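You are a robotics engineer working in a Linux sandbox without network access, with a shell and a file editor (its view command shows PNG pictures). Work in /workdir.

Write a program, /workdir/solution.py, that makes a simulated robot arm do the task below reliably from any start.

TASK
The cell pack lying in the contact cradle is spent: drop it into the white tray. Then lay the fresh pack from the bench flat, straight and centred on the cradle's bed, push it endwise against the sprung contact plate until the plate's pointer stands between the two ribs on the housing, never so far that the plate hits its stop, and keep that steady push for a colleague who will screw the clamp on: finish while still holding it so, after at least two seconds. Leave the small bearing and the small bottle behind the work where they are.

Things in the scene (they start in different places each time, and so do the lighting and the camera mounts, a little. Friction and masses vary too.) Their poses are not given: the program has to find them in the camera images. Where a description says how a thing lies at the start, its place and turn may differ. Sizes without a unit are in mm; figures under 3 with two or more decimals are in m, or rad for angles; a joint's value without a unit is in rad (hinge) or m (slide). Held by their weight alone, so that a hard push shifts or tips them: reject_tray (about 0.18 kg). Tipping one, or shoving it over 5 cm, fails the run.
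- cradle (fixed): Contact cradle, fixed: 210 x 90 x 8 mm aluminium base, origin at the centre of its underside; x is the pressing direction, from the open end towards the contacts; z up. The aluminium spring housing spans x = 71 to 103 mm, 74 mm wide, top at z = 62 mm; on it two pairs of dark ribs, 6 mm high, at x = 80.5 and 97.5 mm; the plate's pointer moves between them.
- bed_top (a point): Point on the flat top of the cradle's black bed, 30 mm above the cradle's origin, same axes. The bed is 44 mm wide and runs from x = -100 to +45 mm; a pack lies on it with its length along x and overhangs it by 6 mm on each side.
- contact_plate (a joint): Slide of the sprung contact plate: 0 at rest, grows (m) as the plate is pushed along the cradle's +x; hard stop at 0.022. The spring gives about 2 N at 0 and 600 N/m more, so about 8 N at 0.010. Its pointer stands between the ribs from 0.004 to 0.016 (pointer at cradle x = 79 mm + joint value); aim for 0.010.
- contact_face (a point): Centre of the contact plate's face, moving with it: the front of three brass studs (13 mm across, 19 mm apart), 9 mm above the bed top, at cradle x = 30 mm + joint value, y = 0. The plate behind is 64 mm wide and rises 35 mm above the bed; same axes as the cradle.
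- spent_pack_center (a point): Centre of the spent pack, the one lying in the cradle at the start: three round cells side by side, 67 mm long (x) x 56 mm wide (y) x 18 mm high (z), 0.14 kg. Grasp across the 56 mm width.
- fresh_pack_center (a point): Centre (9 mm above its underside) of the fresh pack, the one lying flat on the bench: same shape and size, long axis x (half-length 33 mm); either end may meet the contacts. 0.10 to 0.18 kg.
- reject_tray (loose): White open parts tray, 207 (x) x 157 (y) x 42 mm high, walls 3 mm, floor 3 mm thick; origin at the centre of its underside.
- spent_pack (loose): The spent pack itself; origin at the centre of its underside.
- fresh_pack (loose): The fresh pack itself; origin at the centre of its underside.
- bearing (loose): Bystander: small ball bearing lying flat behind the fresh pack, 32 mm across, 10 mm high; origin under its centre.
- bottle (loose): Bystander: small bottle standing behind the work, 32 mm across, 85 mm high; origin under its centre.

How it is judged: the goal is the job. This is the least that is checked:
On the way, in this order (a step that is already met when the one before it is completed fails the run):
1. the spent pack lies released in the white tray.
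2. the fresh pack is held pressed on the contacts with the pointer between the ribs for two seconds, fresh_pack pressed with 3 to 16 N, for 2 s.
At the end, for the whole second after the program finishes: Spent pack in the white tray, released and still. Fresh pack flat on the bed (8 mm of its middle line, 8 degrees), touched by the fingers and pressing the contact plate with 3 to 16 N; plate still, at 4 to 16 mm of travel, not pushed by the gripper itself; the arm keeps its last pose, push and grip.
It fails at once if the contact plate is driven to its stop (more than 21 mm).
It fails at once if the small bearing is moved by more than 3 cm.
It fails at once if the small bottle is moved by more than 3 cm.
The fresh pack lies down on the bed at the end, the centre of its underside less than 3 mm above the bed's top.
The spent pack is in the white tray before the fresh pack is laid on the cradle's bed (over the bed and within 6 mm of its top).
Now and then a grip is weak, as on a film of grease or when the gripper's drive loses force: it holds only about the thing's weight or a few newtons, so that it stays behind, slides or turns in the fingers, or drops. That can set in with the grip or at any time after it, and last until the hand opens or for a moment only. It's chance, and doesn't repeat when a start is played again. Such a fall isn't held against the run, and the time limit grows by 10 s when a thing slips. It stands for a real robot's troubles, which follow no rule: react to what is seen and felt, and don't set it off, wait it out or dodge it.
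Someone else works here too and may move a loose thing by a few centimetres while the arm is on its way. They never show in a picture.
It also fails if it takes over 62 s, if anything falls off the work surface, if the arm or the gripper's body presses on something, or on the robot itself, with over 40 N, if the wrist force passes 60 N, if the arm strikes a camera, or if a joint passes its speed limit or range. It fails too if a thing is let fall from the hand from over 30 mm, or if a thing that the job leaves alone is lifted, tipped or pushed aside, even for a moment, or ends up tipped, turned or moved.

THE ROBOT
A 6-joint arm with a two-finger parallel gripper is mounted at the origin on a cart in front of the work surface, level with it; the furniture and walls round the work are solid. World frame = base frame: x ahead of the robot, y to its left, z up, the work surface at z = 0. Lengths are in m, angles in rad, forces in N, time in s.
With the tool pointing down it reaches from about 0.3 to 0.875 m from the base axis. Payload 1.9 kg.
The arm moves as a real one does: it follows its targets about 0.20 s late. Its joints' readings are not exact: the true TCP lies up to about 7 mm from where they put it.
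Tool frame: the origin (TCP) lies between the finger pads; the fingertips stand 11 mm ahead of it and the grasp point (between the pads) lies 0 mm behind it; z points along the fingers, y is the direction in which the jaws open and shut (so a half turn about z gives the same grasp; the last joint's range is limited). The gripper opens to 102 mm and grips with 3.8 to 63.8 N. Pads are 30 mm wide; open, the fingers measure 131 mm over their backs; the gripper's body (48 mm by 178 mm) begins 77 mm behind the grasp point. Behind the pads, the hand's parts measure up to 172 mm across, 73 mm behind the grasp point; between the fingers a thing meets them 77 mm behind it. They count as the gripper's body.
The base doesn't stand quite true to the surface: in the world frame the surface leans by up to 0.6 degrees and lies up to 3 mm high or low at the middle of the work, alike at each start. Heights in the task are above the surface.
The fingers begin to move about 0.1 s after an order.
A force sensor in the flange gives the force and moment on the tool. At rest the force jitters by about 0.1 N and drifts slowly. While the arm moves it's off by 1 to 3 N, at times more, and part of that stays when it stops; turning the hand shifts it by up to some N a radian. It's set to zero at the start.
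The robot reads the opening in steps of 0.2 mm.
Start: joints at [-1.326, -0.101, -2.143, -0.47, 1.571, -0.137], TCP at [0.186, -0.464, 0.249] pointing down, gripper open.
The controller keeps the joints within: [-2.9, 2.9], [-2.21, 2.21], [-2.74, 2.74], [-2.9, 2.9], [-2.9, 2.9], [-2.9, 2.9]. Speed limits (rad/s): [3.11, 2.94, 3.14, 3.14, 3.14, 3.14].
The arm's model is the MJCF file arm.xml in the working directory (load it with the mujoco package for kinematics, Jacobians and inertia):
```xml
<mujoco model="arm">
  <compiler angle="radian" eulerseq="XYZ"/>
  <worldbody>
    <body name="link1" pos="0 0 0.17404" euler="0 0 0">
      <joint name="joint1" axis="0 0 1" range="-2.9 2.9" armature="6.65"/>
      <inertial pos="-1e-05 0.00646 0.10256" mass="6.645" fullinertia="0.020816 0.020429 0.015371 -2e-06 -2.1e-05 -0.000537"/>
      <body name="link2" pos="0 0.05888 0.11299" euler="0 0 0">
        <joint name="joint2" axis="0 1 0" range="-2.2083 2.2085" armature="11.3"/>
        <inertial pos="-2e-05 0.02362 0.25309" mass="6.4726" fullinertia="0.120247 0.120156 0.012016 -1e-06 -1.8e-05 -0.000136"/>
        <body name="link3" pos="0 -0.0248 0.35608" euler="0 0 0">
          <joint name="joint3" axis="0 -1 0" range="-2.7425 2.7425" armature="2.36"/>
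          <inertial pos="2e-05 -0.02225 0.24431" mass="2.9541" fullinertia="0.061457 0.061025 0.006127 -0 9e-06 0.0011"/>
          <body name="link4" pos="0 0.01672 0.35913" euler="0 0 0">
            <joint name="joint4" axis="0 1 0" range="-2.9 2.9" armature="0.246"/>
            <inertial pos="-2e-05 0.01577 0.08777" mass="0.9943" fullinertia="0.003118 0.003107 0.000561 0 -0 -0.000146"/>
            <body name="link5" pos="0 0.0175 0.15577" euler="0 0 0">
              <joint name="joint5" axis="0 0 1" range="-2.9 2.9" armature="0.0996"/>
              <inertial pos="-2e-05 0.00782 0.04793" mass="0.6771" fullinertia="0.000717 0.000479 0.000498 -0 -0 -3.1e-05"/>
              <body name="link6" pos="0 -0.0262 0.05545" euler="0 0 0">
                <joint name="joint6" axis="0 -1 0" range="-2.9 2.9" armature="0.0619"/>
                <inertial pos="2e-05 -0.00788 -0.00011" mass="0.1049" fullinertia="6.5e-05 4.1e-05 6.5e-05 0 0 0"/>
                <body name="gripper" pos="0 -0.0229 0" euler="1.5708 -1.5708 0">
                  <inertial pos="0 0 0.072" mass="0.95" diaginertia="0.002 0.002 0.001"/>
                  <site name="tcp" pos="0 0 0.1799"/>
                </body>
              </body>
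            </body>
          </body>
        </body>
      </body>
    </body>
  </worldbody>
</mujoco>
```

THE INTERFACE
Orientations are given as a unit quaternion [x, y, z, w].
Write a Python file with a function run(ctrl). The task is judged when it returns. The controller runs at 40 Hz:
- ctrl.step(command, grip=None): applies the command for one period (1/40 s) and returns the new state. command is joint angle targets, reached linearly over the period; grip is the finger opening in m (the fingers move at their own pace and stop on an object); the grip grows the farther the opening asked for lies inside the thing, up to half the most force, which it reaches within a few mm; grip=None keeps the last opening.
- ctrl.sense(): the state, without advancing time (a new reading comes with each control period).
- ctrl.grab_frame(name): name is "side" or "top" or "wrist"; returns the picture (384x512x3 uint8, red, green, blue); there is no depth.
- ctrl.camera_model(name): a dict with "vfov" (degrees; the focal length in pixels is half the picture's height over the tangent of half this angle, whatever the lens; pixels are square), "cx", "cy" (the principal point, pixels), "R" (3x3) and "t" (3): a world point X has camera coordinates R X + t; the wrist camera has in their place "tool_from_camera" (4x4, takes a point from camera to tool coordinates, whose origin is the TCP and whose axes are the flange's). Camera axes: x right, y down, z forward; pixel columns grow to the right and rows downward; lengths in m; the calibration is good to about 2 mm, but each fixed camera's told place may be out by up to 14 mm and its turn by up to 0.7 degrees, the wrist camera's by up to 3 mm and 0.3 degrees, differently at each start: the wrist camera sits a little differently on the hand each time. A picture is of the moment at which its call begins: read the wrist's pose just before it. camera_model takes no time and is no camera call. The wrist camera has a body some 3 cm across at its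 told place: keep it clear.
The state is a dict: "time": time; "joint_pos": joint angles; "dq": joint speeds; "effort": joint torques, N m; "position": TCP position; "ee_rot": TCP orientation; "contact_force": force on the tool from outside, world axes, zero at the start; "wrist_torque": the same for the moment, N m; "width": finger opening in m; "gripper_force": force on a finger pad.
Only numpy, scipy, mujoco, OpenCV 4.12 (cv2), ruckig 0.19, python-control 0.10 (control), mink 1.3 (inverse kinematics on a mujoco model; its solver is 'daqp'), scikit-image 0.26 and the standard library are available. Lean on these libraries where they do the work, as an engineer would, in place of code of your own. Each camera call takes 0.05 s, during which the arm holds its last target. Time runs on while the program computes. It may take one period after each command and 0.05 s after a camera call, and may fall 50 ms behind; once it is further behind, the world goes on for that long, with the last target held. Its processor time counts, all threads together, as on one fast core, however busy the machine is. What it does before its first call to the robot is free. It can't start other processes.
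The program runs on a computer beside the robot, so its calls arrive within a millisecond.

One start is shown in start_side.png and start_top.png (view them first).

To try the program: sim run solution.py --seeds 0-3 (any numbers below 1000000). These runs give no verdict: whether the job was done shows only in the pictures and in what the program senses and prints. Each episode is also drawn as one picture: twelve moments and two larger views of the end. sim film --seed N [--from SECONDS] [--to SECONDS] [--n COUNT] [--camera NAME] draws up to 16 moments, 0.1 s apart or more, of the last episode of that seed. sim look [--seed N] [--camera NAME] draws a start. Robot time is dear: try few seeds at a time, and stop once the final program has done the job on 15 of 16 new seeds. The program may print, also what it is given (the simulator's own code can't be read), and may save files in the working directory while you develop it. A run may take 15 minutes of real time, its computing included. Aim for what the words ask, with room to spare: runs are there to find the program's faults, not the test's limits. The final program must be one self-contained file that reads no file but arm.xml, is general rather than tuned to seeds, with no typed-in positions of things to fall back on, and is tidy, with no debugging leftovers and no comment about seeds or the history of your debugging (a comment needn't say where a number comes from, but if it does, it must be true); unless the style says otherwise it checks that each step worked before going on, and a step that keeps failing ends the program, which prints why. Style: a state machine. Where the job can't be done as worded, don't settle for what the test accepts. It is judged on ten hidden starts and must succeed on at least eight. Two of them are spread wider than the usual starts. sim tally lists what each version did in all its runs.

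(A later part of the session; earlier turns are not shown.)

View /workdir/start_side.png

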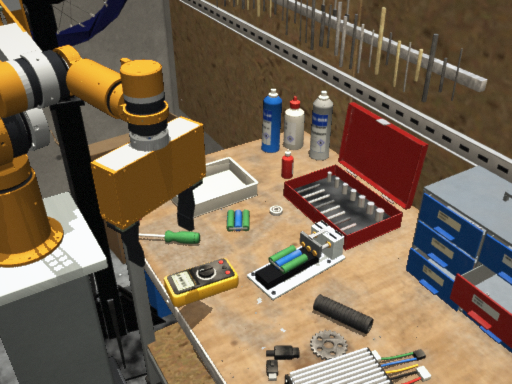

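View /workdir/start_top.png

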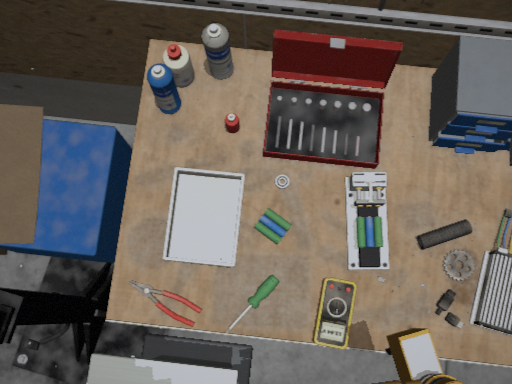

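```bash
cd /workdir && wc -l solution.py && sed -n 1,520p solution.py
```

```bash
cd /workdir && sed -n 520,1100p solution.py
```

```bash
cd /workdir && cat dev/t11.py; echo ------; cat dev/t13.py; echo ------; cat dev/t16.py; echo -----; cat dev/mk.py; ls dev dev/rec | head -120
```

```text
1022 solution.py
"""Swap the cell pack in the contact cradle and hold the fresh one on the contacts.

A state machine (Job) drives the arm (Arm) from what it sees (View).  The top camera
gives the rough layout; all precise work is measured with the wrist camera, by fitting
the outlines of simple models to the picture.

A thing's pose is [x, y, z, yaw, pitch, roll] in the world frame; a pack's origin is its
centre.  The hand always points down, so its pose is [x, y, z, yaw].
"""
import itertools
from collections import Counter, deque

import cv2
import mink
import mujoco
import numpy as np
from ruckig import InputParameter, Ruckig, Trajectory
from scipy.ndimage import map_coordinates
from scipy.optimize import approx_fprime
from scipy.spatial.transform import Rotation

DT = 1 / 40

# Sizes (m)
CELL_RADIUS = 0.0091
CELL_PITCH = 0.0186
PACK_HALF_LENGTH = 0.0335
PACK_WIDTH = 0.056
BED_TOP = 0.030
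CONTACT_X = 0.030           # the studs' face at rest, in the cradle's frame
FINGERTIP = 0.011           # below the TCP
TRAY_FLOOR = 0.003
TRAY_INSIDE = np.array([0.1005, 0.0755, 0.042])

# Handling (m, s, N)
TRAVEL_Z = 0.115            # TCP height at which hand and pack clear the bottle and the cradle
SEARCH_Z = 0.22
PEEK_RISE = 0.034           # TCP above a pack's centre for the last look before grasping
GRASP_RISE = 0.005          # TCP above a pack's centre when grasping: the tips clear the bench
TEST_LIFT = 0.012
OPEN, SHUT = 0.068, 0.044
LAY_GAP = 0.009             # between pack and studs when the pack is laid down
TARGET_TRAVEL = 0.010
TRAVEL_TOLERANCE = 0.001
MAX_CREEP = 0.0007          # of the plate during the hold
HOLD_TIME = 2.6
MIN_GRIP_FORCE = 24.0
TOUCH_FORCE = 3.5
BUMP_FORCE = 5.0
PUSH_FORCE = (3.0, 16.0)
BED_FORCE = (1.0, 2.5)      # how hard the pack should bear on the bed while it slides
YIELD_RATE = 0.0002         # m/s per N outside that range
PUSH_SPEED = 0.015
MAX_ROLL = np.radians(15)   # a pack leaning more than this is first laid flat
MAX_TWIST = 2.2             # of the hand from the arm's line: keeps the last joint in range
MAX_VISITS = 12             # a state entered more often than this keeps failing

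# Speed (m/s) and acceleration (m/s^2)
FAST, CARRY, NEAR, SLOW = (0.5, 1.5), (0.3, 0.8), (0.15, 0.8), (0.03, 0.3)
FEEL = (0.009, 0.2)         # wherever a fingertip may meet something hard
CREEP = (0.006, 0.2)        # for setting a pack down


class Failure(Exception):
    """The job cannot go on."""


class Dropped(Exception):
    """The pack has left the fingers."""


# ------------------------------------------------------------------------------ geometry

def place(pose, points):
    """Points of a thing's own frame, in the world."""
    return Rotation.from_euler("ZYX", pose[3:]).apply(points) + pose[:3]


def relative(frame, pose):
    """A pose as seen from another pose."""
    back = Rotation.from_euler("ZYX", frame[3:]).inv()
    turn = back * Rotation.from_euler("ZYX", pose[3:])
    return np.r_[back.apply(pose[:3] - frame[:3]), turn.as_euler("ZYX")]


def compose(frame, pose):
    """The inverse of relative()."""
    turn = Rotation.from_euler("ZYX", frame[3:]) * Rotation.from_euler("ZYX", pose[3:])
    return np.r_[place(frame, pose[:3]), turn.as_euler("ZYX")]


def level(position, yaw):
    return np.r_[position, yaw, 0.0, 0.0]


def nearest_half_turn(yaw, reference):
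    """yaw or its reverse, whichever is nearer to the reference."""
    return reference + (yaw - reference + np.pi / 2) % np.pi - np.pi / 2


def gap(a, b):
    """Horizontal distance."""
    return np.linalg.norm(a[:2] - b[:2])


def box(xs, ys, zs):
    """All points with the given coordinates (mm)."""
    return np.array(list(itertools.product(xs, ys, zs))) / 1000


RING = np.exp(2j * np.pi * np.arange(32) / 32)


def cell(y):
    """A cell's coloured skin, which on the end faces stops at the top of the metal terminals."""
    return np.array([(end * (0.0325 if p.imag > 0.003 else 0.029), y + p.real, p.imag)
                     for end in (-1, 1) for p in CELL_RADIUS * RING])


def screw(x, y):
    return np.array([(x + 4.5 * p.real, y + 4.5 * p.imag, z) for z in (8, 11) for p in RING]) / 1000


# A model is a list of convex parts, topmost first.  Each has the colour cue that is higher
# inside its outline than outside, or None if it only hides what is beneath it.
GREEN, BLUE, DARK, PALE = range(4)
PACK = [
    *[(box((28 * end, 33 * end), (y - 6.5, y + 6.5), (-2, 4.5)), None)    # beside the terminals
      for end in (-1, 1) for y in (-28, -9.3, 9.3, 28)],
    (cell(0), BLUE), (cell(-CELL_PITCH), GREEN), (cell(CELL_PITCH), GREEN),
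]
PACK_SKIN = np.vstack([cell(-CELL_PITCH), cell(CELL_PITCH)])
CRADLE = [
    *[(box((x - 1, x + 1), (12 * s, 35 * s), (62, 68)), DARK)       # ribs
      for x in (80.5, 97.5) for s in (-1, 1)],
    (box((71, 103), (-37, 37), (8, 62)), None),                     # housing
    (box((30, 71), (-32, 32), (30, 66)), None),                     # plate and guide rods
    (box((-100, 45), (-22, 22), (8, 30)), DARK),                    # bed
    *[(screw(x, y), DARK) for x in (-95, 62) for y in (-36, 36)],
    (box((-105, 105), (-45, 45), (0, 8)), PALE),                    # base
]
PLATE_EDGE = (33, 65)       # x and z (mm) of the top edge of the plate's face, at rest
TRAY = [(box((-103.5, 103.5), (-78.5, 78.5), (0, 42)), PALE)]

# How far each coordinate of a pose may stray from its first guess at little cost in a fit
FREE = np.array([0.05, 0.05, 0.05, 1.0, 0.3, 0.3])
STANDING = np.array([0.05, 0.05, 0.01, 1.0, 0.002, 0.002])
LEVEL = np.array([0.05, 0.05, 0.0003, 1.0, 0.001, 0.001])

MIN_CONTRAST = 0.12         # of a cue across an edge

# Fit quality needed to follow a known thing, to find one from close by, and to stop trying
MIN_QUALITY, FIND_QUALITY, GOOD_QUALITY = 0.5, 0.65, 0.88


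def underside(pack):
    """Height of a pack's lowest point."""
    return place(pack, PACK_SKIN)[:, 2].min()


# -------------------------------------------------------------------------------- vision

def robust_step(jacobian, misses, strays, slack, tolerance):
    """Gauss-Newton step with Cauchy weights and a prior; also returns the misses that remain."""
    left = misses
    for _ in range(6):
        weights = 1 / np.hypot(1, left / tolerance)
        step = -np.linalg.lstsq(np.vstack([jacobian * weights[:, None], np.diag(1 / slack)]),
                                np.r_[misses * weights, strays / slack])[0]
        left = misses + jacobian @ step
    return step, left


class View:
    """One picture, with the camera's pose at the moment it was taken."""

    BODY_ROW = 316          # the gripper's body may hide the wrist picture below this row

    def __init__(self, image, camera, state):
        self.rgb = image.astype(np.float32).transpose(2, 0, 1)
        focal = image.shape[0] / 2 / np.tan(np.radians(camera["vfov"]) / 2)
        self.K = np.array([[focal, 0, camera["cx"]], [0, focal, camera["cy"]], [0, 0, 1]])
        r, g, b = self.rgb
        self.green, self.blue = (2 * g - r - b) / (g + 40), (2 * b - r - g) / (b + 40)
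        pale = 3 * np.log((b + 10) / (r + 10))
        bench = np.percentile(pale[:self.BODY_ROW:4, ::4], 22)      # what is redder counts as bench
        self.cues = np.stack([self.green, self.blue, -np.log(g + 20), np.maximum(pale, bench)])
        self.cues[:, [0, -1]] = self.cues[:, :, [0, -1]] = np.nan   # NaN: not to be seen

        tool = np.eye(4)
        tool[:3, :3] = Rotation.from_quat(state["ee_rot"]).as_matrix()
        tool[:3, 3] = state["position"]
        self.hand = level(tool[:3, 3], np.arctan2(tool[1, 0], tool[0, 0]))
        if "tool_from_camera" not in camera:
            self.R, self.t = np.asarray(camera["R"]), np.asarray(camera["t"])
            return
        to_camera = np.linalg.inv(tool @ camera["tool_from_camera"])
        self.R, self.t = to_camera[:3, :3], to_camera[:3, 3]
        self.cues[:, self.BODY_ROW:] = np.nan
        pad = state["width"] * 1000 / 2
        for s in (-1, 1):
            finger = np.vstack([box((-15, 15), (s * pad, s * (pad + 15)), (-11,)),
                                box((-15, 15), (s * pad, s * (pad + 36)), (73,))])
            self.hide(place(self.hand, finger))

    def project(self, points):
        p = (points @ self.R.T + self.t) @ self.K.T
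        return p[..., :2] / p[..., 2:]

    def onto_plane(self, pixels, z):
        rays = np.c_[pixels, np.ones(len(pixels))] @ np.linalg.inv(self.K).T @ self.R
        eye = -self.R.T @ self.t
        return eye + rays * (z - eye[2]) / rays[:, 2:]

    def at_height(self, pose, z):
        """The pose moved along its line of sight to height z."""
        return np.r_[self.onto_plane(self.project(pose[None, :3]), z)[0], pose[3:]]

    def sample(self, channel, points):
        return map_coordinates(channel, self.project(points).T[::-1], order=1)

    def hide(self, points):
        """Ignore the part of the picture that a convex body covers."""
        hull = cv2.convexHull(np.round(self.project(points)).astype(np.int32))
        for cue in self.cues:
            cv2.fillConvexPoly(cue, hull, np.nan)

    def outline(self, model, pose, spacing):
        """Samples of a model's outlines: its own points, outward picture normals, cues."""
        samples, covers = [], []
        for vertices, cue in model:
            pixels = self.project(place(pose, vertices))
            ring = cv2.convexHull(pixels.astype(np.float32), returnPoints=False).ravel()
            ends = np.roll(ring, -1)
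            sides = pixels[ends] - pixels[ring]
            lengths = np.linalg.norm(sides, axis=1)
            normals = sides[:, ::-1] * [1, -1] / lengths[:, None]
            if cue is not None:
                arc = np.r_[0, np.cumsum(lengths)]
                at = np.arange(0.5, arc[-1], spacing)
                k = np.searchsorted(arc, at) - 1
                share = ((at - arc[k]) / lengths[k])[:, None]
                points = vertices[ring[k]] * (1 - share) + vertices[ends[k]] * share
                spots = self.project(place(pose, points))
                seen = np.ones(len(points), bool)
                for outward, bounds in covers:
                    seen &= (spots @ outward.T > bounds).any(axis=1)
                samples.append((points[seen], normals[k[seen]], np.full(seen.sum(), cue)))
            covers.append((normals, (normals * pixels[ring]).sum(axis=1)))
        return [np.concatenate(column) for column in zip(*samples)]

    def at_ends(self, pose, normals):
        """Which outline samples face along the model's length rather than across it."""
        axis = np.diff(self.project(place(pose, box((0, 10), (0,), (0,)))), axis=0)[0]
        return abs(normals @ axis) > 0.7 * np.linalg.norm(axis)

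    def locate(self, model, guess, span, step, turns, slack):
        """Score a horizontal grid of poses round the guess by outline contrast; refine the best few."""
        ticks = np.arange(-span, span + step / 2, step)
        shifts = np.array(list(itertools.product(ticks, ticks, [0.0])))
        margin = max(1.5, 0.8 * step * self.K[0, 0] / (self.R @ guess[:3] + self.t)[2])
        last = np.array(self.cues.shape[:0:-1]) - 1
        poses, scores = [], []
        for turn in turns:
            pose = guess + [0, 0, 0, turn, 0, 0]
            points, normals, cue = self.outline(model, pose, 2 * margin)
            pixels = self.project(place(pose, points) + shifts[:, None])
            inner, outer = (np.rint(pixels + s * margin * normals).astype(int).clip(0, last)
                            for s in (-1, 1))
            drop = (self.cues[cue, inner[..., 1], inner[..., 0]]
                    - self.cues[cue, outer[..., 1], outer[..., 0]]).clip(-0.4, 0.4)
            ends = self.at_ends(pose, normals)
            scores.append(sum(np.nansum(d, axis=1) / np.isfinite(d).sum(axis=1).clip(0.3 * d.shape[1])
                              for d in (drop[:, ends], drop[:, ~ends])))
            poses.append(pose + np.c_[shifts, 0 * shifts])
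        poses, scores, fits = np.concatenate(poses), np.concatenate(scores), []
        for _ in range(6):
            best = poses[scores.argmax()]
            fits.append(self.refine(model, best, slack, (round(2 * margin), round(margin), 2, 2)))
            if fits[-1][1] > GOOD_QUALITY:
                break
            scores[np.linalg.norm((poses - best)[:, :4] * [1, 1, 1, 0.05], axis=1) < 3 * step] = -np.inf
        return max(fits, key=lambda fit: fit[1])

    def refine(self, model, guess, slack, reaches=(6, 4, 2, 2)):
        """Pull a model's outlines onto the picture's edges, looking ever less far (pixels).

        Returns the pose and its quality: the share of the visible outline that lies on an
        edge, for the sides or for the ends, whichever is worse.
        """
        prior = np.r_[guess, 0.0]       # the last value swells or shrinks all outlines (pixels)
        x, slack = prior, np.r_[slack, 0.5]
        for reach in reaches:
            points, normals, cue = self.outline(model, x[:6], 3)
            pixels = self.project(place(x[:6], points))
            steps = np.arange(-reach - 1, reach + 1.1, 0.5)
            u, v = (pixels[:, None] + steps[:, None] * normals[:, None]).transpose(2, 0, 1)
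            profile = np.zeros(u.shape)
            for c in set(cue):
                profile[cue == c] = map_coordinates(self.cues[c], [v[cue == c], u[cue == c]],
                                                    order=1, cval=np.nan)
            visible = np.isfinite(profile).all(axis=1)
            drop, steps = np.nan_to_num(profile[:, :-4] - profile[:, 4:]), steps[2:-2]
            peak = drop.max(axis=1)
            ok = visible & (peak > MIN_CONTRAST)
            if ok.sum() < 20:
                return guess, 0.0
            ok &= peak > np.median(peak[ok]) / 3
            weight = (drop - 0.7 * peak[:, None]).clip(1e-9)
            weight *= abs(steps - steps[drop.argmax(axis=1), None]) <= 1.5
            edges = pixels + (weight @ steps / weight.sum(axis=1))[:, None] * normals

            def misses(p):
                return (((self.project(place(p[:6], points)) - edges) * normals).sum(axis=1) + p[6]) * ok

            step, left = robust_step(approx_fprime(x, misses, 1e-6), misses(x), x - prior, slack, reach / 3)
            x = x + step
        on_edge = ok & (abs(left) < 1.2)
        ends = self.at_ends(x[:6], normals)
        return x[:6], min(on_edge[group].sum() / max(visible[group].sum(), 4) for group in (ends, ~ends))

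    def packs(self, z):
        """Rough poses of all packs in sight (a blue cell between two green), taken at height z.

        Ever paler blues are tried, since tinted light or a smudged lens washes the colours out.
        """
        blue, found = cv2.blur(self.blue, (3, 3)), []
        for threshold in (0.35, 0.2, 0.05, -0.1):
            mask = cv2.morphologyEx((blue > threshold).astype(np.uint8), cv2.MORPH_OPEN, np.ones((3, 3)))
            for contour in cv2.findContours(mask, cv2.RETR_LIST, cv2.CHAIN_APPROX_SIMPLE)[0]:
                pose = self.pack_round(contour[:, 0], z) if cv2.contourArea(contour) > 60 else None
                if pose is not None and all(gap(pose, known) > 0.03 for known in found):
                    found.append(pose)
        return found

    def pack_round(self, contour, z):
        """The pose of the pack whose middle cell has this contour, or None if it is no such thing."""
        border = self.onto_plane(contour, z + CELL_RADIUS / 2)[:, :2]
        centre, size, angle = cv2.minAreaRect(border.astype(np.float32))
        if not (0.038 < max(size) < 0.1 and 0.009 < min(size) < 0.03):
            return None
        pose = level([*centre, z], np.radians(angle + 90 * (size[1] > size[0])))
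        cells = place(pose, box((-16, -8, 0, 8, 16), (-19, 0, 19), (5,)))
        green, blue = (np.median(self.sample(c, cells).reshape(-1, 3), axis=0) for c in (self.green, self.blue))
        if min(green[[0, 2]]) < max(green[1] + 0.15, 0.12) or blue[1] < max(blue[[0, 2]]) + 0.25:
            return None
        # The hand may hide the end that is lower in the picture, so go by the other.
        rows = self.project(place(pose, box((-10, 10), (0,), (0,))))[:, 1]
        pose[:3] = place(pose, [np.sign(rows[0] - rows[1]) * (max(size) / 2 - PACK_HALF_LENGTH), 0, 0])
        return pose

    def pack_fits(self, rough):
        """Fits of a roughly known pack: as it is, then shifted, then at other heights and tilts."""
        reaches = (8, 5, 3, 2)
        yield self.refine(PACK, rough, FREE, reaches)
        yield self.locate(PACK, rough, 0.03, 0.002, np.radians([-8, -4, 0, 4, 8]), FREE)
        tilts = [(0, 0), (0.4, 0), (-0.4, 0), (0, 0.4), (0, -0.4), (0.8, 0), (-0.8, 0)]
        for tilt, rise in itertools.product(tilts, (-0.02, 0.02, 0)):
            yield self.refine(PACK, np.r_[self.at_height(rough, rough[2] + rise)[:4], tilt], FREE, reaches)

    def fit_pack(self, rough, needed=MIN_QUALITY):
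        """Precise pose of a roughly known pack, or None."""
        best = None
        for pose, quality in self.pack_fits(rough):
            if quality > needed:
                best, needed = pose, quality
            if quality > GOOD_QUALITY:
                break
        return best

    def plate_travel(self, cradle):
        """The plate's top edge hides the end of a pack pressed on it: find where the colour stops."""
        travels = np.arange(-15, 24, 0.1)
        edges = place(cradle, box(PLATE_EDGE[0] + travels, range(-18, 23), PLATE_EDGE[1:]))
        colour = self.sample(np.maximum(self.green, self.blue), edges).reshape(len(travels), -1).mean(axis=1)
        return travels[4 + np.argmax(colour[:-8] - colour[8:])] / 1000

    def tray(self):
        """Rough pose of the tray: the brightest wide patch within the arm's reach."""
        brightness = cv2.blur(self.rgb.min(axis=0), (55, 55))[::4, ::4]
        rows, columns = 4 * np.indices(brightness.shape).reshape(2, -1)
        spots = self.onto_plane(np.c_[columns, rows], 0.0)
        reachable = (spots[:, 0] > 0.3) & (np.linalg.norm(spots, axis=1) < 0.875)
        guess = level(spots[np.argmax(brightness.ravel() * reachable)], 0.0)
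        return self.locate(TRAY, guess, 0.06, 0.006, np.radians(np.arange(-90, 90, 5)), LEVEL)


# -------------------------------------------------------------------------------- motion

class Arm:
    """Straight, jerk-limited moves with the hand pointing down, and the robot's senses."""

    def __init__(self, ctrl, model):
        self.ctrl = ctrl
        self.state = ctrl.sense()
        self.configuration = mink.Configuration(model, self.state["joint_pos"])
        self.task = mink.FrameTask("tcp", "site", position_cost=1.0, orientation_cost=0.3)
        self.limits = [mink.ConfigurationLimit(model, min_distance_from_limits=0.03),
                       mink.VelocityLimit(model, {model.joint(j).name: 2.5 for j in range(model.njnt)})]
        x_axis = Rotation.from_quat(self.state["ee_rot"]).apply([1, 0, 0])
        self.target = np.r_[self.state["position"], np.arctan2(x_axis[1], x_axis[0])]
        self.forces = deque([self.state["contact_force"]], maxlen=12)
        self.holding = False            # while set, an empty hand raises Dropped

    def step(self, target=None, grip=None):
        if target is not None:
            self.target = np.array(target)
            turn = mink.SO3.from_rpy_radians(np.pi, 0.0, self.target[3])
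            self.task.set_target(mink.SE3.from_rotation_and_translation(turn, self.target[:3]))
            for _ in range(2):
                speeds = mink.solve_ik(self.configuration, [self.task], DT / 2, "daqp",
                                       damping=1e-9, limits=self.limits)
                self.configuration.integrate_inplace(speeds, DT / 2)
        self.state = self.ctrl.step(self.configuration.q, grip)
        self.forces.append(self.state["contact_force"])
        empty = self.state["width"] < SHUT + 0.006 and self.state["gripper_force"] < MIN_GRIP_FORCE / 4
        if self.holding and empty:
            self.holding = False
            self.halt(grip=OPEN)
            raise Dropped

    def halt(self, rise=0.0, grip=None):
        """Stop a descent where the lagging arm really is, not where its target has got to."""
        z = max(self.target[2], self.state["position"][2] + rise)
        self.step(np.r_[self.target[:2], z, self.target[3]], grip)

    def wait(self, seconds, grip=None):
        for _ in range(round(seconds / DT)):
            self.step(grip=grip)

    def force(self, samples=12):
        return np.mean(list(self.forces)[-samples:], axis=0)

    def move(self, goal, pace, stop=lambda: False, settle=True):
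        """Go to a hand pose.  Returns True, with the arm still under way, as soon as stop() holds."""
        start, way = self.target, np.asarray(goal) - self.target
        length = max(np.linalg.norm(way[:3]), 1e-4)
        speed, acceleration = (min(limit / length, turning / max(abs(way[3]), 1e-4))
                               for limit, turning in zip(pace, (1.6, 4.0)))
        plan, path = InputParameter(1), Trajectory(1)
        plan.current_position, plan.target_position = [0.0], [1.0]
        plan.max_velocity, plan.max_acceleration = [speed], [acceleration]
        plan.max_jerk = [8 * acceleration]
        Ruckig(1).calculate(plan, path)
        for t in np.arange(DT, path.duration + DT, DT):
            self.step(start + way * path.at_time(min(t, path.duration))[0][0])
            if stop():
                return True
        for _ in range(round(0.7 / DT) if settle else 0):
            error = np.linalg.norm(self.state["position"] - self.target[:3])
            if error < 0.001 and abs(self.state["dq"]).max() < 0.02:
                break
            self.step()
            if stop():
                return True
        return False

    def move_to_height(self, z, pace, **options):
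        return self.move(np.r_[self.target[:2], z, self.target[3]], pace, **options)

    def rise(self):
        if self.target[2] < TRAVEL_Z:
            self.move_to_height(TRAVEL_Z, CARRY, settle=False)

    def lower_until(self, z, pace, force, rebound=0.0, settle=True):
        """Go down towards height z; stops and returns True if something bears up the hand."""
        rest = self.force()[2]
        if not self.move_to_height(z, pace, stop=lambda: self.force(2)[2] - rest > force, settle=settle):
            return False
        self.halt(rebound)
        self.wait(0.3)
        return True

    def reach_down(self, z, clear):
        """Lower the open hand to height z, feeling its way below the height known to be clear."""
        clear = max(z, clear) + 0.002
        if self.target[2] < clear or not self.lower_until(clear, SLOW, BUMP_FORCE, 0.002, settle=False):
            self.lower_until(z, FEEL, BUMP_FORCE, 0.002)

    def set_fingers(self, opening):
        self.holding = False
        self.wait(0.25, opening)
        for _ in range(10):
            before = self.state["width"]
            self.wait(0.075)
            if abs(self.state["width"] - before) < 0.0003:
                break

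    def grip_firm(self, width=PACK_WIDTH):
        return abs(self.state["width"] - width) < 0.0035 and self.state["gripper_force"] > MIN_GRIP_FORCE

    def look(self, camera="wrist"):
        self.state = self.ctrl.sense()
        return View(self.ctrl.grab_frame(camera), self.ctrl.camera_model(camera), self.state)


# ------------------------------------------------------------------------- state machine

class Job:
    """Each state is a method that checks its own outcome and returns the next state."""

    def __init__(self, arm):
        self.arm = arm
        self.park = arm.target.copy()
        self.cradle = self.tray = None
        self.packs = {}                 # last known poses, by name
        self.current = "spent"          # the pack being worked on
        self.in_hand = None             # its pose in the hand, as last seen
        self.gripped = None             # its pose in the hand when the fingers shut
        self.jaw_centre = 0.0           # where the camera sees the middle between the jaws
        self.free_force = None          # force reading with the pack hanging free above the bed
        self.laid_at = None             # hand pose in which the pack met the bed
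        self.trouble = "none"

    def run(self):
        state, visits = self.survey, Counter()
        while state is not None:
            visits[state] += 1
            if visits[state] > MAX_VISITS:
                raise Failure(f"{state.__name__} keeps failing ({self.trouble})")
```

```text
                raise Failure(f"{state.__name__} keeps failing ({self.trouble})")
            try:
                state = state()
            except Dropped:
                state = self.recover("left the fingers", self.after_drop)

    def recover(self, trouble, state):
        self.trouble = trouble
        print(f"{self.arm.state['time']:.1f} s, {self.current} pack: {trouble} -> {state.__name__}")
        return state

    # ---- perception

    @property
    def pack(self):
        return self.packs[self.current]

    @pack.setter
    def pack(self, pose):
        self.packs[self.current] = pose

    @property
    def other_pack(self):
        return self.packs["fresh" if self.current == "spent" else "spent"]

    def pick_out(self, view):
        """Rough pose of the current pack among those in sight, or None."""
        other = self.other_pack
        found = view.packs(self.pack[2])
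        from_other = [gap(view.at_height(p, other[2]), other) for p in found]
        if found:
            twin = int(np.argmin(from_other))
            if from_other[twin] < min(0.06, gap(found[twin], self.pack)):
                sighting = view.at_height(found.pop(twin), other[2])
                if abs(other[2] - self.pack[2]) < 0.015:
                    other[:4] = sighting[:4]
        rough = min(found, key=lambda p: gap(p, self.pack), default=None)
        if rough is not None:
            rough[3] = nearest_half_turn(rough[3], view.hand[3])
        return rough

    def see_pack(self, view):
        """Update the current pack's pose from a wrist view, then mask the pack out of it."""
        rough = self.pick_out(view)
        if rough is not None:
            pose = view.fit_pack(rough)
        else:
            expected = self.pack.copy()
            expected[3] = nearest_half_turn(expected[3], view.hand[3])
            pose = view.fit_pack(expected, FIND_QUALITY)
        if pose is None or np.linalg.norm(pose[:3] - self.other_pack[:3]) < 0.012:
            return False
        self.pack = pose
        view.hide(place(pose, PACK_SKIN * [1.2, 1.04, 1]))
        return True

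    def see_held_pack(self, view):
        self.pack = compose(view.hand, self.in_hand)
        if not self.see_pack(view):
            return False
        self.in_hand = relative(view.hand, self.pack)
        return True

    def see_cradle(self, view):
        """Follow the known cradle in a close view, so that the arm's own errors drop out."""
        pose, quality = view.refine(CRADLE, self.cradle, LEVEL)
        if quality > MIN_QUALITY:
            self.cradle[[0, 1, 3]] = pose[[0, 1, 3]]
        return quality > MIN_QUALITY

    def find_cradle(self, view):
        self.see_pack(view)
        pose, quality = view.locate(CRADLE, self.cradle, 0.042, 0.003, np.radians(range(-4, 5, 2)), STANDING)
        if quality > FIND_QUALITY:
            self.cradle = pose
        return quality > FIND_QUALITY

    def see_tray(self, view):
        pose, quality = view.locate(TRAY, self.tray, 0.07, 0.005, np.radians(range(-20, 21, 4)), STANDING)
        if quality > FIND_QUALITY:
            self.tray = pose
        return quality > FIND_QUALITY

    def look_round(self, recognise):
        """Try a recogniser from here and, if need be, from further ahead and higher up."""
        arm = self.arm
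        start = np.r_[arm.target, 0, 0]
        for ahead, up in ((0, 0), (0.03, 0.03), (0.05, 0.07), (-0.02, 0.07)):
            if up:
                arm.move(np.r_[place(start, [ahead, 0, up]), start[3]], CARRY)
            if recognise(arm.look()):
                return True
        arm.move(start[:4], CARRY)
        return False

    def see_pack_on_bed(self, pressed=False):
        """The held pack's pose relative to its seat on the untouched studs, or None."""
        view = self.arm.look()
        if not (self.see_held_pack(view) and self.see_cradle(view)):
            return None
        offset = relative(self.seat(0.0), self.pack)
        if pressed:
            offset[0] = view.plate_travel(self.cradle)
            self.pack = compose(self.seat(0.0), offset)
            self.in_hand = relative(view.hand, self.pack)
        return offset

    # ---- checks

    def slipped(self):
        change = self.in_hand - self.gripped
        return np.linalg.norm(change[:3]) > 0.003 or abs(change[4:]).max() > np.radians(6)

    def held_true(self, offset):
        """Whether the pack is still firmly held, and flat, straight and centred on the bed."""
        return (offset is not None and self.arm.grip_firm() and not self.slipped()
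                and abs(offset[1]) < 0.004 and abs(offset[2]) < 0.003
                and abs(offset[3:]).max() < np.radians(5))

    def travel(self):
        """How far the pack stands beyond the studs' place of rest."""
        return relative(self.seat(0.0), self.pack)[0]

    def pack_over_bed(self):
        x, y, z, yaw = relative(self.seat(0.0), self.pack)[:4]
        return -0.05 < x < 0.002 and abs(y) < 0.01 and z > 0 and abs(yaw) < np.radians(15)

    def pack_in_tray(self):
        centre = relative(self.tray, self.pack)[:3]
        return bool((abs(centre) < TRAY_INSIDE - [0.015, 0.015, 0.012]).all())

    # ---- where to put the hand

    def seat(self, travel):
        """Pose of a pack lying true on the bed with the plate pushed in by travel."""
        x = CONTACT_X - PACK_HALF_LENGTH + travel
        return compose(self.cradle, level([x, 0, BED_TOP + CELL_RADIUS], 0))

    def hand_for(self, pack, z=None):
        """Hand pose that brings the held pack to a pose, or to stand over it at hand height z."""
        yaw = pack[3] - self.in_hand[3]
        x, y, height = place(level(pack[:3], yaw), -self.in_hand[:3])
        return np.array([x, y, height if z is None else z, yaw])

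    def over_tray(self, ahead):
        middle = level(self.tray[:3], nearest_half_turn(self.tray[3], self.cradle[3]))
        return self.hand_for(level(place(middle, [ahead, 0, 0]), middle[3]), TRAVEL_Z)

    def above_pack(self, z, turn=0.0, shift=0.0, unwind=False):
        """Hand pose over the pack, turned least from the present one or, to unwind, from the arm's line."""
        heading = self.bearing() if unwind or turn else self.arm.target[3]
        yaw = nearest_half_turn(self.pack[3] + turn, heading)
        return np.r_[place(level(self.pack[:3], yaw), [shift, -self.jaw_centre, 0])[:2], z, yaw]

    def bearing(self):
        return np.arctan2(self.pack[1], self.pack[0])

    def grasp_height(self):
        return self.pack[2] - CELL_PITCH * abs(np.sin(self.pack[5])) + GRASP_RISE

    def peek_height(self):
        return max(self.pack[2] + self.pack_tilt() + PEEK_RISE,
                   self.tray[2] + TRAY_INSIDE[2] + FINGERTIP + 0.004)

    def pack_tilt(self):
        """How much a leaning pack reaches above and below a flat one."""
        return self.pack[2] - CELL_RADIUS - underside(self.pack)

    def obstacle_tops(self, points):
        """Height of the tray, cradle or other pack under each point; -inf over the bare bench."""
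        tops = np.full(len(points), -np.inf)
        bodies = [(self.tray, TRAY[0][0]), (self.other_pack, PACK_SKIN),
                  *((self.cradle, part) for part, _ in CRADLE)]
        for pose, part in bodies:
            local = Rotation.from_euler("z", -pose[3]).apply(points - pose[:3])
            over = ((local > part.min(axis=0)) & (local < part.max(axis=0)))[:, :2].all(axis=1)
            tops[over] = np.maximum(tops[over], pose[2] + part[:, 2].max())
        return tops

    def lowest_hand(self, opening, turn=0.0, shift=0.0):
        """How far down the open hand can go over the pack before a finger meets something."""
        sides = np.outer((-1, 1), 1000 * opening / 2 + np.array([0, 8, 16])).ravel()
        tips = place(np.r_[self.above_pack(0.0, turn, shift), 0, 0], box(range(-16, 17, 8), sides, (0,)))
        return self.obstacle_tops(tips).max() + FINGERTIP

    def pack_awkward(self):
        return self.lowest_hand(OPEN) > self.grasp_height() or abs(self.pack[5]) > MAX_ROLL

    def roomiest_grasp(self):
        """Turn, shift and jaw span of the least obstructed grasp, preferring central ones by the ends."""
        def cost(grasp):
            turn, shift, span = grasp
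            blocked = [max(0.0, self.lowest_hand(span + play, turn, shift + aside) - self.grasp_height())
                       for play, aside in ((0.01, 0.0), (0.016, -0.003), (0.016, 0.003))]
            return 10 * blocked[0] + sum(blocked[1:]) + abs(shift) / 5 + (0.005 if turn == 0 else 0.0)

        return min(((turn, shift, span) for shift in np.arange(-4, 5) * 0.006
                    for turn, span in ((np.pi / 2, 2 * PACK_HALF_LENGTH), (0.0, PACK_WIDTH))), key=cost)

    def free_spot(self):
        """A place on the bench near the pack, and towards the middle of the work, with room round it."""
        spots = self.pack[:3] + box(range(-120, 121, 10), range(-120, 121, 10), (0,))
        room = np.outer((0.02, 0.04, 0.06), np.c_[RING.real, RING.imag, 0 * RING.real]).reshape(-1, 3)
        tops = self.obstacle_tops((spots[:, None] + room).reshape(-1, 3))
        crowding = np.isfinite(tops).reshape(len(spots), -1).sum(axis=1)
        middle = (self.tray + self.cradle) / 2
        return spots[np.argmin(crowding + [gap(s, self.pack) + gap(s, middle) / 2 for s in spots])]

    def lined_up(self, along, across):
        x, y, _, yaw = relative(np.r_[self.arm.target, 0, 0], self.pack)[:4]
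        return (abs(x) < along and abs(y - self.jaw_centre) < across
                and abs(nearest_half_turn(yaw, 0)) < np.radians(6))

    # ---- moves in contact

    def set_down(self, surface, rebound=0.0, lowest=-np.inf):
        """Lower the held pack until it is felt to rest on a surface at about the given height."""
        arm = self.arm
        contact = arm.state["position"][2] - (underside(self.pack) - surface)
        if arm.target[2] > contact + 0.007:
            arm.move_to_height(contact + 0.005, NEAR)
            arm.wait(0.2)
        return arm.lower_until(max(contact - 0.006, lowest), CREEP, TOUCH_FORCE, rebound)

    def loads(self, samples):
        """Forces on the held pack: against the push, and upward."""
        x, y, z = self.arm.force(samples) - self.free_force
        return -x * np.cos(self.cradle[3]) - y * np.sin(self.cradle[3]), z

    def glide_step(self, advance):
        """One period along the bed, the hand yielding in height so the pack bears only lightly."""
        load = self.loads(3)[1]
        x, y, z, yaw = self.arm.target
        z += (load - np.clip(load, *BED_FORCE)) * YIELD_RATE * DT
        z = np.clip(z, self.laid_at[2] - 0.0005, self.laid_at[2] + 0.001)
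        self.arm.step([x + advance * np.cos(self.cradle[3]), y + advance * np.sin(self.cradle[3]), z, yaw])

    def glide(self, distance, speed):
        """Slide the pack along the bed and come to rest; returns False if the push grew too hard."""
        steps = int(abs(distance) / speed / DT) + 1
        for advance in [distance / steps] * steps + [0.0] * round(0.5 / DT):
            self.glide_step(advance)
            if distance > 0 and self.loads(3)[0] > PUSH_FORCE[1]:
                return False
        return True

    # ---- states: finding things

    def survey(self):
        """Find the rough layout with the top camera."""
        view = self.arm.look("top")
        found = view.packs(BED_TOP + CELL_RADIUS)
        if len(found) < 2:
            return self.recover("fewer than two packs seen", self.survey)
        turns = np.radians([base + d for base in (0, 180) for d in range(-12, 13, 3)])
        fits = [view.locate(CRADLE, level([*p[:2], 0], p[3]), 0.051, 0.003, turns, LEVEL) for p in found]
        cradled = int(np.argmax([quality for _, quality in fits]))
        self.cradle, cradle_quality = fits[cradled]
        self.cradle[3] = (self.cradle[3] + np.pi) % (2 * np.pi) - np.pi
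        self.tray, tray_quality = view.tray()
        if min(cradle_quality, tray_quality) < 0.35:
            return self.recover("cradle or tray not recognised", self.survey)
        spent = found.pop(cradled)
        fresh = min(found, key=lambda p: gap(p, (self.tray + self.cradle) / 2))
        self.packs = {"spent": spent, "fresh": view.at_height(fresh, CELL_RADIUS)}
        return self.measure_cradle

    def measure_cradle(self):
        """See the cradle from close by; its shift also corrects the top camera's other finds."""
        arm, rough = self.arm, self.cradle
        arm.step(grip=OPEN)
        arm.move(np.r_[rough[:2], TRAVEL_Z + 0.02, rough[3]], FAST)
        if not self.look_round(self.find_cradle):
            return self.recover("cradle not recognised from close by", self.measure_cradle)
        for pose in (self.tray, self.packs["fresh"]):
            pose[:3] += self.cradle[:3] - rough[:3]
        return self.sight

    def after_drop(self):
        """Expect the pack on whatever lies under the hand."""
        hand = self.arm.state["position"]
        surface = max(self.cradle[2], min(self.obstacle_tops(hand[None])[0], self.cradle[2] + BED_TOP))
        self.pack = level([*hand[:2], surface + CELL_RADIUS], self.pack[3])
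        return self.let_go

    def find_lost_pack(self):
        """Look from higher up, and failing that, with the top camera and the arm out of its way."""
        arm = self.arm
        self.pack[2] = self.cradle[2] + 2 * CELL_RADIUS
        arm.rise()
        arm.move(np.r_[self.pack[:2], SEARCH_Z, arm.target[3]], FAST)
        if self.see_pack(arm.look()):
            return self.sight
        arm.move(self.park, FAST)
        rough = self.pick_out(arm.look("top"))
        if rough is None:
            raise Failure(f"the {self.current} pack is nowhere to be seen")
        self.pack = rough
        return self.sight

    # ---- states: picking up

    def sight(self):
        """Stand over the pack, lined up with it, and decide how to take it."""
        arm = self.arm
        arm.rise()
        twist = self.above_pack(TRAVEL_Z)[3] - self.bearing()
        arm.move(self.above_pack(TRAVEL_Z, unwind=abs(twist) > MAX_TWIST), FAST)
        if not self.see_pack(arm.look()):
            return self.recover("not where it was", self.find_lost_pack)
        if not self.lined_up(0.012, 0.012):
            return self.sight
        if self.current == "spent" and gap(self.pack, self.tray) < 0.15:
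            self.see_tray(arm.look())
            if self.pack_in_tray():
                return self.check_tray
        if self.pack_awkward():
            return self.recover("no room for the fingers beside it", self.move_clear)
        return self.approach

    def approach(self):
        """Bring the fingertips just above the pack and make sure it is still there."""
        z = max(self.peek_height(), self.lowest_hand(OPEN + 0.008) + 0.004)
        self.arm.move(self.above_pack(z), NEAR)
        if not (self.see_pack(self.arm.look()) and self.lined_up(0.006, 0.006)):
            return self.recover("moved during the approach", self.sight)
        return self.grasp

    def grasp(self):
        """Lower the open fingers round the pack."""
        arm = self.arm
        arm.move(self.above_pack(arm.target[2]), NEAR)
        z = self.grasp_height()
        arm.reach_down(z, self.lowest_hand(OPEN + 0.008))
        if not (self.see_pack(arm.look()) and self.lined_up(0.006, 0.006)):
            return self.recover("not between the fingers", self.sight)
        if arm.target[2] > z + 0.005:
            return self.recover("a finger is blocked", self.move_clear)
        return self.grip

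    def grip(self):
        arm = self.arm
        arm.set_fingers(SHUT)
        view = arm.look()
        if not (arm.grip_firm() and self.see_pack(view)):
            return self.recover("no firm grip", self.let_go)
        self.gripped = self.in_hand = relative(view.hand, self.pack)
        self.jaw_centre = self.in_hand[1]
        arm.holding = True
        return self.lift

    def lift(self):
        """Lift a little and see that the pack comes along; put it back if the grip fails."""
        arm = self.arm
        start, surface = arm.target[2], underside(self.pack)
        arm.move_to_height(start + TEST_LIFT, NEAR)
        if self.see_held_pack(arm.look()) and arm.grip_firm() and not self.slipped():
            if self.current == "fresh" and self.pack_over_bed():
                return self.align
            if not arm.move_to_height(TRAVEL_Z, CARRY, stop=lambda: not arm.grip_firm(), settle=False):
                return self.carry_to_tray if self.current == "spent" else self.carry_to_cradle
            arm.halt()
            self.see_held_pack(arm.look())
        self.set_down(surface, lowest=start)
        self.pack[2] = surface + CELL_RADIUS
        return self.recover("weak grip on lifting", self.let_go)

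    def let_go(self):
        """Open the hand on a pack that rests on something, to take it afresh."""
        arm = self.arm
        arm.set_fingers(OPEN)
        if not self.see_pack(arm.look()):
            return self.recover("not seen under the hand", self.find_lost_pack)
        between_fingers = (self.lined_up(0.03, 0.004) and arm.target[2] < self.peek_height()
                           and not self.pack_awkward())
        return self.grasp if between_fingers and not self.pack_in_tray() else self.sight

    def move_clear(self):
        """Take an awkwardly lying pack wherever the fingers fit and lay it flat where there is room."""
        arm = self.arm
        turn, shift, span = self.roomiest_grasp()
        opening = span + 0.010
        clear = self.lowest_hand(opening + 0.01, turn, shift)
        arm.rise()
        arm.step(grip=opening)
        arm.move(self.above_pack(TRAVEL_Z, turn, shift), FAST)
        arm.move_to_height(max(self.peek_height(), clear + 0.004), NEAR)
        arm.reach_down(self.grasp_height(), clear)
        arm.set_fingers(SHUT)
        if arm.grip_firm(span):
            arm.holding = True
            spot, start = self.free_spot(), arm.target[:3]
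            arm.rise()
            arm.move(arm.target + np.r_[(spot - self.pack[:3])[:2], 0, 0], CARRY)
            self.pack[:3] += arm.target[:3] - start
            self.set_down(self.cradle[2], rebound=0.001)
            self.pack = level([*spot[:2], self.cradle[2] + CELL_RADIUS], self.pack[3])
        arm.set_fingers(opening)
        arm.rise()
        arm.step(grip=OPEN)
        return self.sight

    # ---- states: the spent pack

    def carry_to_tray(self):
        """Stop a little beyond the tray's middle, from where its far wall is well in sight."""
        self.arm.move(self.over_tray(0.02), CARRY)
        if not self.look_round(lambda view: self.see_held_pack(view) and self.see_tray(view)):
            return self.recover("pack or tray not recognised", self.carry_to_tray)
        return self.put_in_tray

    def put_in_tray(self):
        arm, floor = self.arm, self.tray[2] + TRAY_FLOOR
        arm.move(self.over_tray(0.0), CARRY)
        view = arm.look()
        if not self.see_held_pack(view) or (self.see_tray(view) and gap(self.pack, self.tray) > 0.02):
            return self.recover("not over the tray's middle", self.carry_to_tray)
        self.set_down(floor, rebound=0.001)
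        if self.see_held_pack(arm.look()) and underside(self.pack) > floor + 0.015:
            return self.recover("tray floor not reached", self.carry_to_tray)
        arm.set_fingers(OPEN)
        self.pack[2] = floor + CELL_RADIUS
        arm.move_to_height(TRAVEL_Z, CARRY)
        return self.check_tray

    def check_tray(self):
        view = self.arm.look()
        if not self.see_pack(view):
            return self.recover("not seen in the tray", self.find_lost_pack)
        self.see_tray(view)
        if not self.pack_in_tray():
            return self.recover("not in the tray", self.sight)
        self.current = "fresh"
        return self.sight

    # ---- states: the fresh pack

    def carry_to_cradle(self):
        self.arm.move(self.hand_for(self.seat(-LAY_GAP), TRAVEL_Z), CARRY)
        if self.see_pack_on_bed() is None:
            return self.recover("pack or cradle not recognised", self.carry_to_cradle)
        return self.align

    def align(self):
        """Hold the pack just above the bed, straight and centred."""
        arm = self.arm
        goal = self.hand_for(self.seat(-LAY_GAP)) + [0, 0, self.pack_tilt() + 0.004, 0]
        if gap(goal, arm.target) > 0.004:
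            arm.move(np.r_[goal[:2], arm.target[2], goal[3]], NEAR)
        arm.move(goal, NEAR)
        offset = self.see_pack_on_bed()
        if offset is None:
            return self.recover("pack or cradle not recognised", self.carry_to_cradle)
        true = gap(offset, [-LAY_GAP, 0]) < 0.0015 and abs(offset[3]) < np.radians(1.5)
        return self.lay if true else self.align

    def lay(self):
        self.arm.wait(0.1)
        self.free_force = self.arm.force(8)
        touched = self.set_down(self.seat(-LAY_GAP)[2] - CELL_RADIUS)
        offset = self.see_pack_on_bed()
        if not (touched and self.held_true(offset)):
            return self.recover("not lying true on the bed", self.let_go)
        self.gripped, self.laid_at = self.in_hand, self.arm.target
        return self.push

    def push(self):
        """Advance in short strokes, looking after each, until the pointer stands midway."""
        if not self.glide(min(TARGET_TRAVEL - self.travel(), 0.013), PUSH_SPEED):
            return self.recover("push too hard", self.back_off)
        offset = self.see_pack_on_bed(pressed=True)
        if not self.held_true(offset):
            return self.recover("slipped during the push", self.back_off)
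        return self.hold if abs(offset[0] - TARGET_TRAVEL) < TRAVEL_TOLERANCE else self.push

    def hold(self):
        arm = self.arm
        until, travel = arm.state["time"] + HOLD_TIME, self.travel()
        while arm.state["time"] < until:
            for _ in range(6):
                self.glide_step(0.0)
            offset, (push, _) = self.see_pack_on_bed(pressed=True), self.loads(6)
            if not self.held_true(offset) or abs(offset[0] - travel) > MAX_CREEP:
                return self.recover("slipped during the hold", self.back_off)
            if not PUSH_FORCE[0] < push < PUSH_FORCE[1]:
                return self.recover(f"push reads {push:.1f} N", self.back_off)
        print(f"Done at {arm.state['time']:.1f} s: plate at {offset[0] * 1000:.1f} mm, "
              f"push {push:.1f} N, pack {offset[1] * 1000:.1f} mm and "
              f"{np.degrees(offset[3]):.1f} degrees off the middle line.")
        return None

    def back_off(self):
        """Unload the spring before the fingers open, or it would shoot the pack off the bed."""
        self.glide(-gap(self.arm.target, self.laid_at), 2 * PUSH_SPEED)
        return self.let_go


def run(ctrl):
    model = mujoco.MjModel.from_xml_path("arm.xml")
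    try:
        Job(Arm(ctrl, model)).run()
    except Failure as reason:
        print(f"Stopped: {reason}")
```

```text
import pickle,glob,cv2,numpy as np,sys,re,time
src=open('solution.py').read().replace("        ends = self.at_ends(x[:6], normals)\n","        ends = self.at_ends(x[:6], normals); self.dbg=(pixels,edges,visible,ok,on_edge,ends,peak)\n")
exec(src)
np.set_printoptions(precision=1,suppress=True,linewidth=200); U=np.array([1e3]*3+[57.3]*3)
fr,log,ev=pickle.load(open('dev/rec/r_1799225373135.pkl','rb'))
print('\n'.join(e[:125] for e in ev if 'lift' in e or 'grip' in e))
o=[]
for tag,_,m,st,im in fr[1:]:
    v=View(im,m,st); P=v.packs(st['position'][2]-.005 if st['width']>.05 and st['width']<.06 else (.04 if tag!='check_tray' else .015)); r=min(P,key=lambda p:gap(p,v.hand)); r[3]=nearest_half_turn(r[3],v.hand[3])
    p,q=v.refine(PACK,r,FREE,(8,5,3,2)); px,e,vis,ok,on,ends,peak=v.dbg
    print(tag,relative(v.hand,p)*U,round(q,2),[(int(vis[g].sum()),int(ok[g].sum()),int(on[g].sum())) for g in(ends,~ends)],np.round(peak[ends&vis],2).tolist() if q<.9 else '',np.median(peak[vis]).round(2))
    if tag=='carry_to_tray':
        a=cv2.resize(im[170:330,225:375,::-1],None,fx=6,fy=6,interpolation=cv2.INTER_CUBIC)
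        for q,vi,k in zip(px,vis,on):
            if vi: cv2.circle(a,tuple(np.round((q-[225,170])*6+2.5).astype(int)),2,(0,255,255) if k else (0,0,255),-1)
        o.append(a)
fr,_,_=pickle.load(open('dev/rec/r_1799224158752.pkl','rb'))
b=[f for f in fr if f[0]=='check_tray'][0][4][...,::-1]
cv2.imwrite('dev/m.png',np.hstack([o[0],cv2.resize(b,(1280,960))[:,200:1100]]))
------
import pickle,glob,cv2,numpy as np,sys,re,importlib,time,collections
sys.path[:0]=['.','dev']
from haze import haze
S=importlib.import_module(sys.argv[1]); globals().update(vars(S)); K=float(sys.argv[2])
np.set_printoptions(precision=2,suppress=True,linewidth=200); U=np.array([1e3]*3+[57.3]*3)
rng=np.random.default_rng(0); R=collections.defaultdict(list); ims=[]
class A: target=np.zeros(4)
for f in sorted(glob.glob('dev/rec/r_*'))[2:]:
    fr,log,ev=pickle.load(open(f,'rb'))
    cr=np.array(re.search(r'cr \[(.*?)\]',[e for e in ev if 'measure' in e][-1]).group(1).split(),float)/U
    seen=collections.Counter()
    for tag,n,m,st,im in fr:
        seen[tag]+=1
        if n!='wrist' or seen[tag]>1 or tag not in('measure_cradle','sight','approach','grip','carry_to_tray','check_tray','carry_to_cradle','lay','hold'): continue
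        v=View(im,m,st); held=.05<st['width']<.06; on=gap(st['position'],cr)<.045
        z=st['position'][2]-.005 if held else cr[2]+(.039 if on else .012)
        P=v.packs(z)
        if not P: print('none',f,tag); continue
        r=min(P,key=lambda p:gap(p,v.hand)); r[3]=nearest_half_turn(r[3],v.hand[3]); ref=v.fit_pack(r)
        if ref is None: print('nofit',f,tag); continue
        c=v.project(ref[None,:3])[0]+rng.uniform(-50,50,2)-[0,20]
        hz=haze(im,rng,c,K,rng.uniform(30,80)) if K else im; w=View(hz,m,st); ims.append(hz[...,::-1])
        j=Job(A()); j.cradle=cr.copy(); j.packs={'spent':ref*[1,1,1,1,0,0]+rng.uniform(-1,1,6)*[.004,.004,.002,.03,0,0],'fresh':np.zeros(6)}
        t=time.process_time(); ok=j.see_pack(w); t=time.process_time()-t
        e=abs(j.pack-ref)*U; R[tag].append([ok,*(e if ok else e*0),t])
        if not ok: continue
        if tag in('lay','hold','carry_to_cradle'):
            okc=j.see_cradle(w); R['cradle'].append([okc,*abs(j.cradle-cr)*U,0])
            if tag=='hold': R['plate'].append([1,abs(w.plate_travel(j.cradle)-v.plate_travel(cr))*1e3,0,0,0,0,0,0])
        if tag=='measure_cradle':
            c_,q=w.locate(CRADLE,cr*[1,1,0,1,0,0]+rng.uniform(-1,1,6)*[.03,.03,0,.03,0,0],0.042,0.003,np.radians(range(-4,5,2)),STANDING); R['findcr'].append([q>.65,*abs(c_-cr)*U,0])
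        if tag in('carry_to_tray','check_tray'):
            tr=np.array(re.search(r'tray \[(.*?)\]',[e for e in ev if '_tray' in e and 'tray [' in e][-1]).group(1).split(),float)/U
            j.tray=level([*st['position'][:2],.003],v.hand[3])+rng.uniform(-1,1,6)*[.015,.015,.003,.05,0,0]; okt=j.see_tray(w); R['tray'].append([okt,*abs(j.tray-tr)*U*okt,0])
for k,a in R.items(): a=np.array(a,float); print(k.ljust(16),f'{int(a[:,0].sum())}/{len(a)}','max err',a[:,1:7].max(0),'t',a[:,7].max().round(2))
if K>.4: cv2.imwrite('dev/o.png',np.vstack([np.hstack(ims[i:i+3]) for i in(3,30)]))
------
import sys,pickle,glob,time,re; sys.path[:0]=['.','dev']
from solution import *
U=np.array([1e3]*3+[57.3]*3); np.set_printoptions(precision=0,suppress=True,linewidth=200)
fr,_=pickle.load(open(sorted(glob.glob('dev/p1_*'))[0],'rb')); st=fr[0][3]
class A:
    target=np.zeros(4); state=st
    def look(s,c): return View(s.im,s.m,st)
for i,l in enumerate(open('dev/side.txt')):
    for p,m in ((f'pics/look_{11+i}.png',fr[0][2]),(l.split()[1],fr[1][2])):
        a=A(); a.m=m; a.im=cv2.imread(p)[...,::-1]; j=Job(a); r=j.survey()
        if j.packs: print(*[(p*U)[[0,1,3]] for p in (j.cradle,j.tray,j.packs['fresh'])],end=' | ')
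    print()
for f in sorted(glob.glob('dev/rec/r_*'))[2:]:
    fr,log,ev=pickle.load(open(f,'rb'))
    L=[e for e in ev if '_tray' in e and 'tray [' in e]
    if not L: continue
    tr=np.array(re.search(r'tray \[(.*?)\]',L[-1]).group(1).split(),float)/U
    for tag,n,m,st,im in fr:
        if tag in('carry_to_tray','check_tray'):
            v=View(im,m,st); r=min(v.packs(st['position'][2]-.005 if tag[1]=='a' else .015),key=lambda p:gap(p,v.hand)); r[3]=nearest_half_turn(r[3],v.hand[3]); p,qp=v.refine(PACK,r,FREE,(8,5,3,2)); v.hide(place(v.fit_pack(r),PACK_SKIN*[1.2,1.04,1]))
            t,q=v.locate(TRAY,level([*st['position'][:2],.003],v.hand[3]),0.07,0.005,np.radians(range(-20,21,4)),STANDING)
            if q<.9 or gap(t,tr)>.003 or qp<.9: print(f,tag,(t-tr)*U,round(q,2),'hand-tray x',round((st['position'][0]-tr[0])*1e3),'pack',round(qp,2),(r-p)[:2]*1e3)
-----
# builds dev/run.py = solution + recorder (+ optional fault file)
import sys
src=open('/workdir/solution.py').read()
src+='''
import pickle as _p, time as _t, traceback as _tb
class _Rec:
    def __init__(s,c): s.c=c; s.log=[]; s.frames=[]; s.st='-'; s.ev=[]
    def sense(s): return s.c.sense()
    def camera_model(s,n): return s.c.camera_model(n)
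    def step(s,q,g=None):
        st=s.c.step(q,g); s.log.append((s.st,s.job.arm.target.copy(),g,st)); return st
    def grab_frame(s,n):
        st=s.c.sense(); im=s.c.grab_frame(n); s.frames.append((s.st,n,s.c.camera_model(n),st,im)); return im
_FAULT=None
def run(ctrl):
    model = mujoco.MjModel.from_xml_path("arm.xml")
    rec=_Rec(ctrl); job=rec.job=Job(Arm(rec,model))
    np.set_printoptions(precision=1,suppress=True,linewidth=200); U=np.array([1e3]*3+[57.3]*3)
    def wrap(name):
        f=getattr(job,name)
        def g():
            rec.st=name
            if _FAULT: _FAULT(job,name,rec)
            r=f()
            s=job.arm.state
            line=f"{s['time']:.1f} {name} pack {job.pack*U if job.packs else ''} hand {job.in_hand*U if job.in_hand is not None else ''} w {s['width']*1e3:.1f} gf {s['gripper_force']:.0f}"
            if job.current=='fresh' and name in('align','lay','push','hold','carry_to_cradle'): line+=f" off {relative(job.seat(0.),job.pack)*U}"
            if name in('survey','measure_cradle','carry_to_tray','check_tray') and job.tray is not None: line+=f" cr {job.cradle*U} tray {job.tray*U}"
            rec.ev.append(line)
            return r
        g.__name__=name; setattr(job,name,g)
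    for n in _STATES: wrap(n)
    try: job.run()
    except Failure as e: print("Stopped:",e)
    except Exception: print(_tb.format_exc()); raise
    finally:
        fn=f'/workdir/dev/rec/r_{int(_t.time()*1000)}.pkl'; print(fn)
        _p.dump((rec.frames,rec.log,rec.ev),open(fn,'wb'))
'''
import re
body=src[src.index('# ---- states: finding'):src.index('def run(ctrl)')]
used=set(re.findall(r'self\.(\w+)(?![\w(\[.])',body))|{'survey'}
states=[n for n in re.findall(r'    def (\w+)\(self\)',body) if n in used]
src+=f'_STATES={states}\n'
if len(sys.argv)>1: src+=open(sys.argv[1]).read()
open('/workdir/dev/run.py','w').write(src); print(states)
dev:
a.txt
b.txt
base.py
c.txt
fA.py
fB.py
fC.py
fD.py
h0.35.txt
h0.55.txt
h0.txt
haze.py
m.png
mk.py
o.png
p0_1799223178495.pkl
p1_1799223256885.pkl
p1_1799223257779.pkl
probe0.py
probe1.py
ptr.py
rec
run.py
show.py
side.txt
t1.py
t10.py
t11.py
t12.py
t13.py
t14.py
t15.py
t16.py
t2.py
t3.py
t4.py
t5.py
t6.py
t7.py
t8.py
t9.py
tr.py
v6.py
v7.py
v8.py
vis.py

dev/rec:
r_1799223731055.pkl
r_1799223763664.pkl
r_1799224014352.pkl
r_1799224016593.pkl
r_1799224025066.pkl
r_1799224157574.pkl
r_1799224158752.pkl
r_1799224160164.pkl
r_1799224169806.pkl
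r_1799224256756.pkl
r_1799224257455.pkl
r_1799224265395.pkl
r_1799224275170.pkl
r_1799224286822.pkl
r_1799224288108.pkl
r_1799224306066.pkl
r_1799224317002.pkl
r_1799224510254.pkl
r_1799224567719.pkl
r_1799224610588.pkl
r_1799224887025.pkl
r_1799224896865.pkl
r_1799225127136.pkl
r_1799225373135.pkl
r_1799225389266.pkl
```

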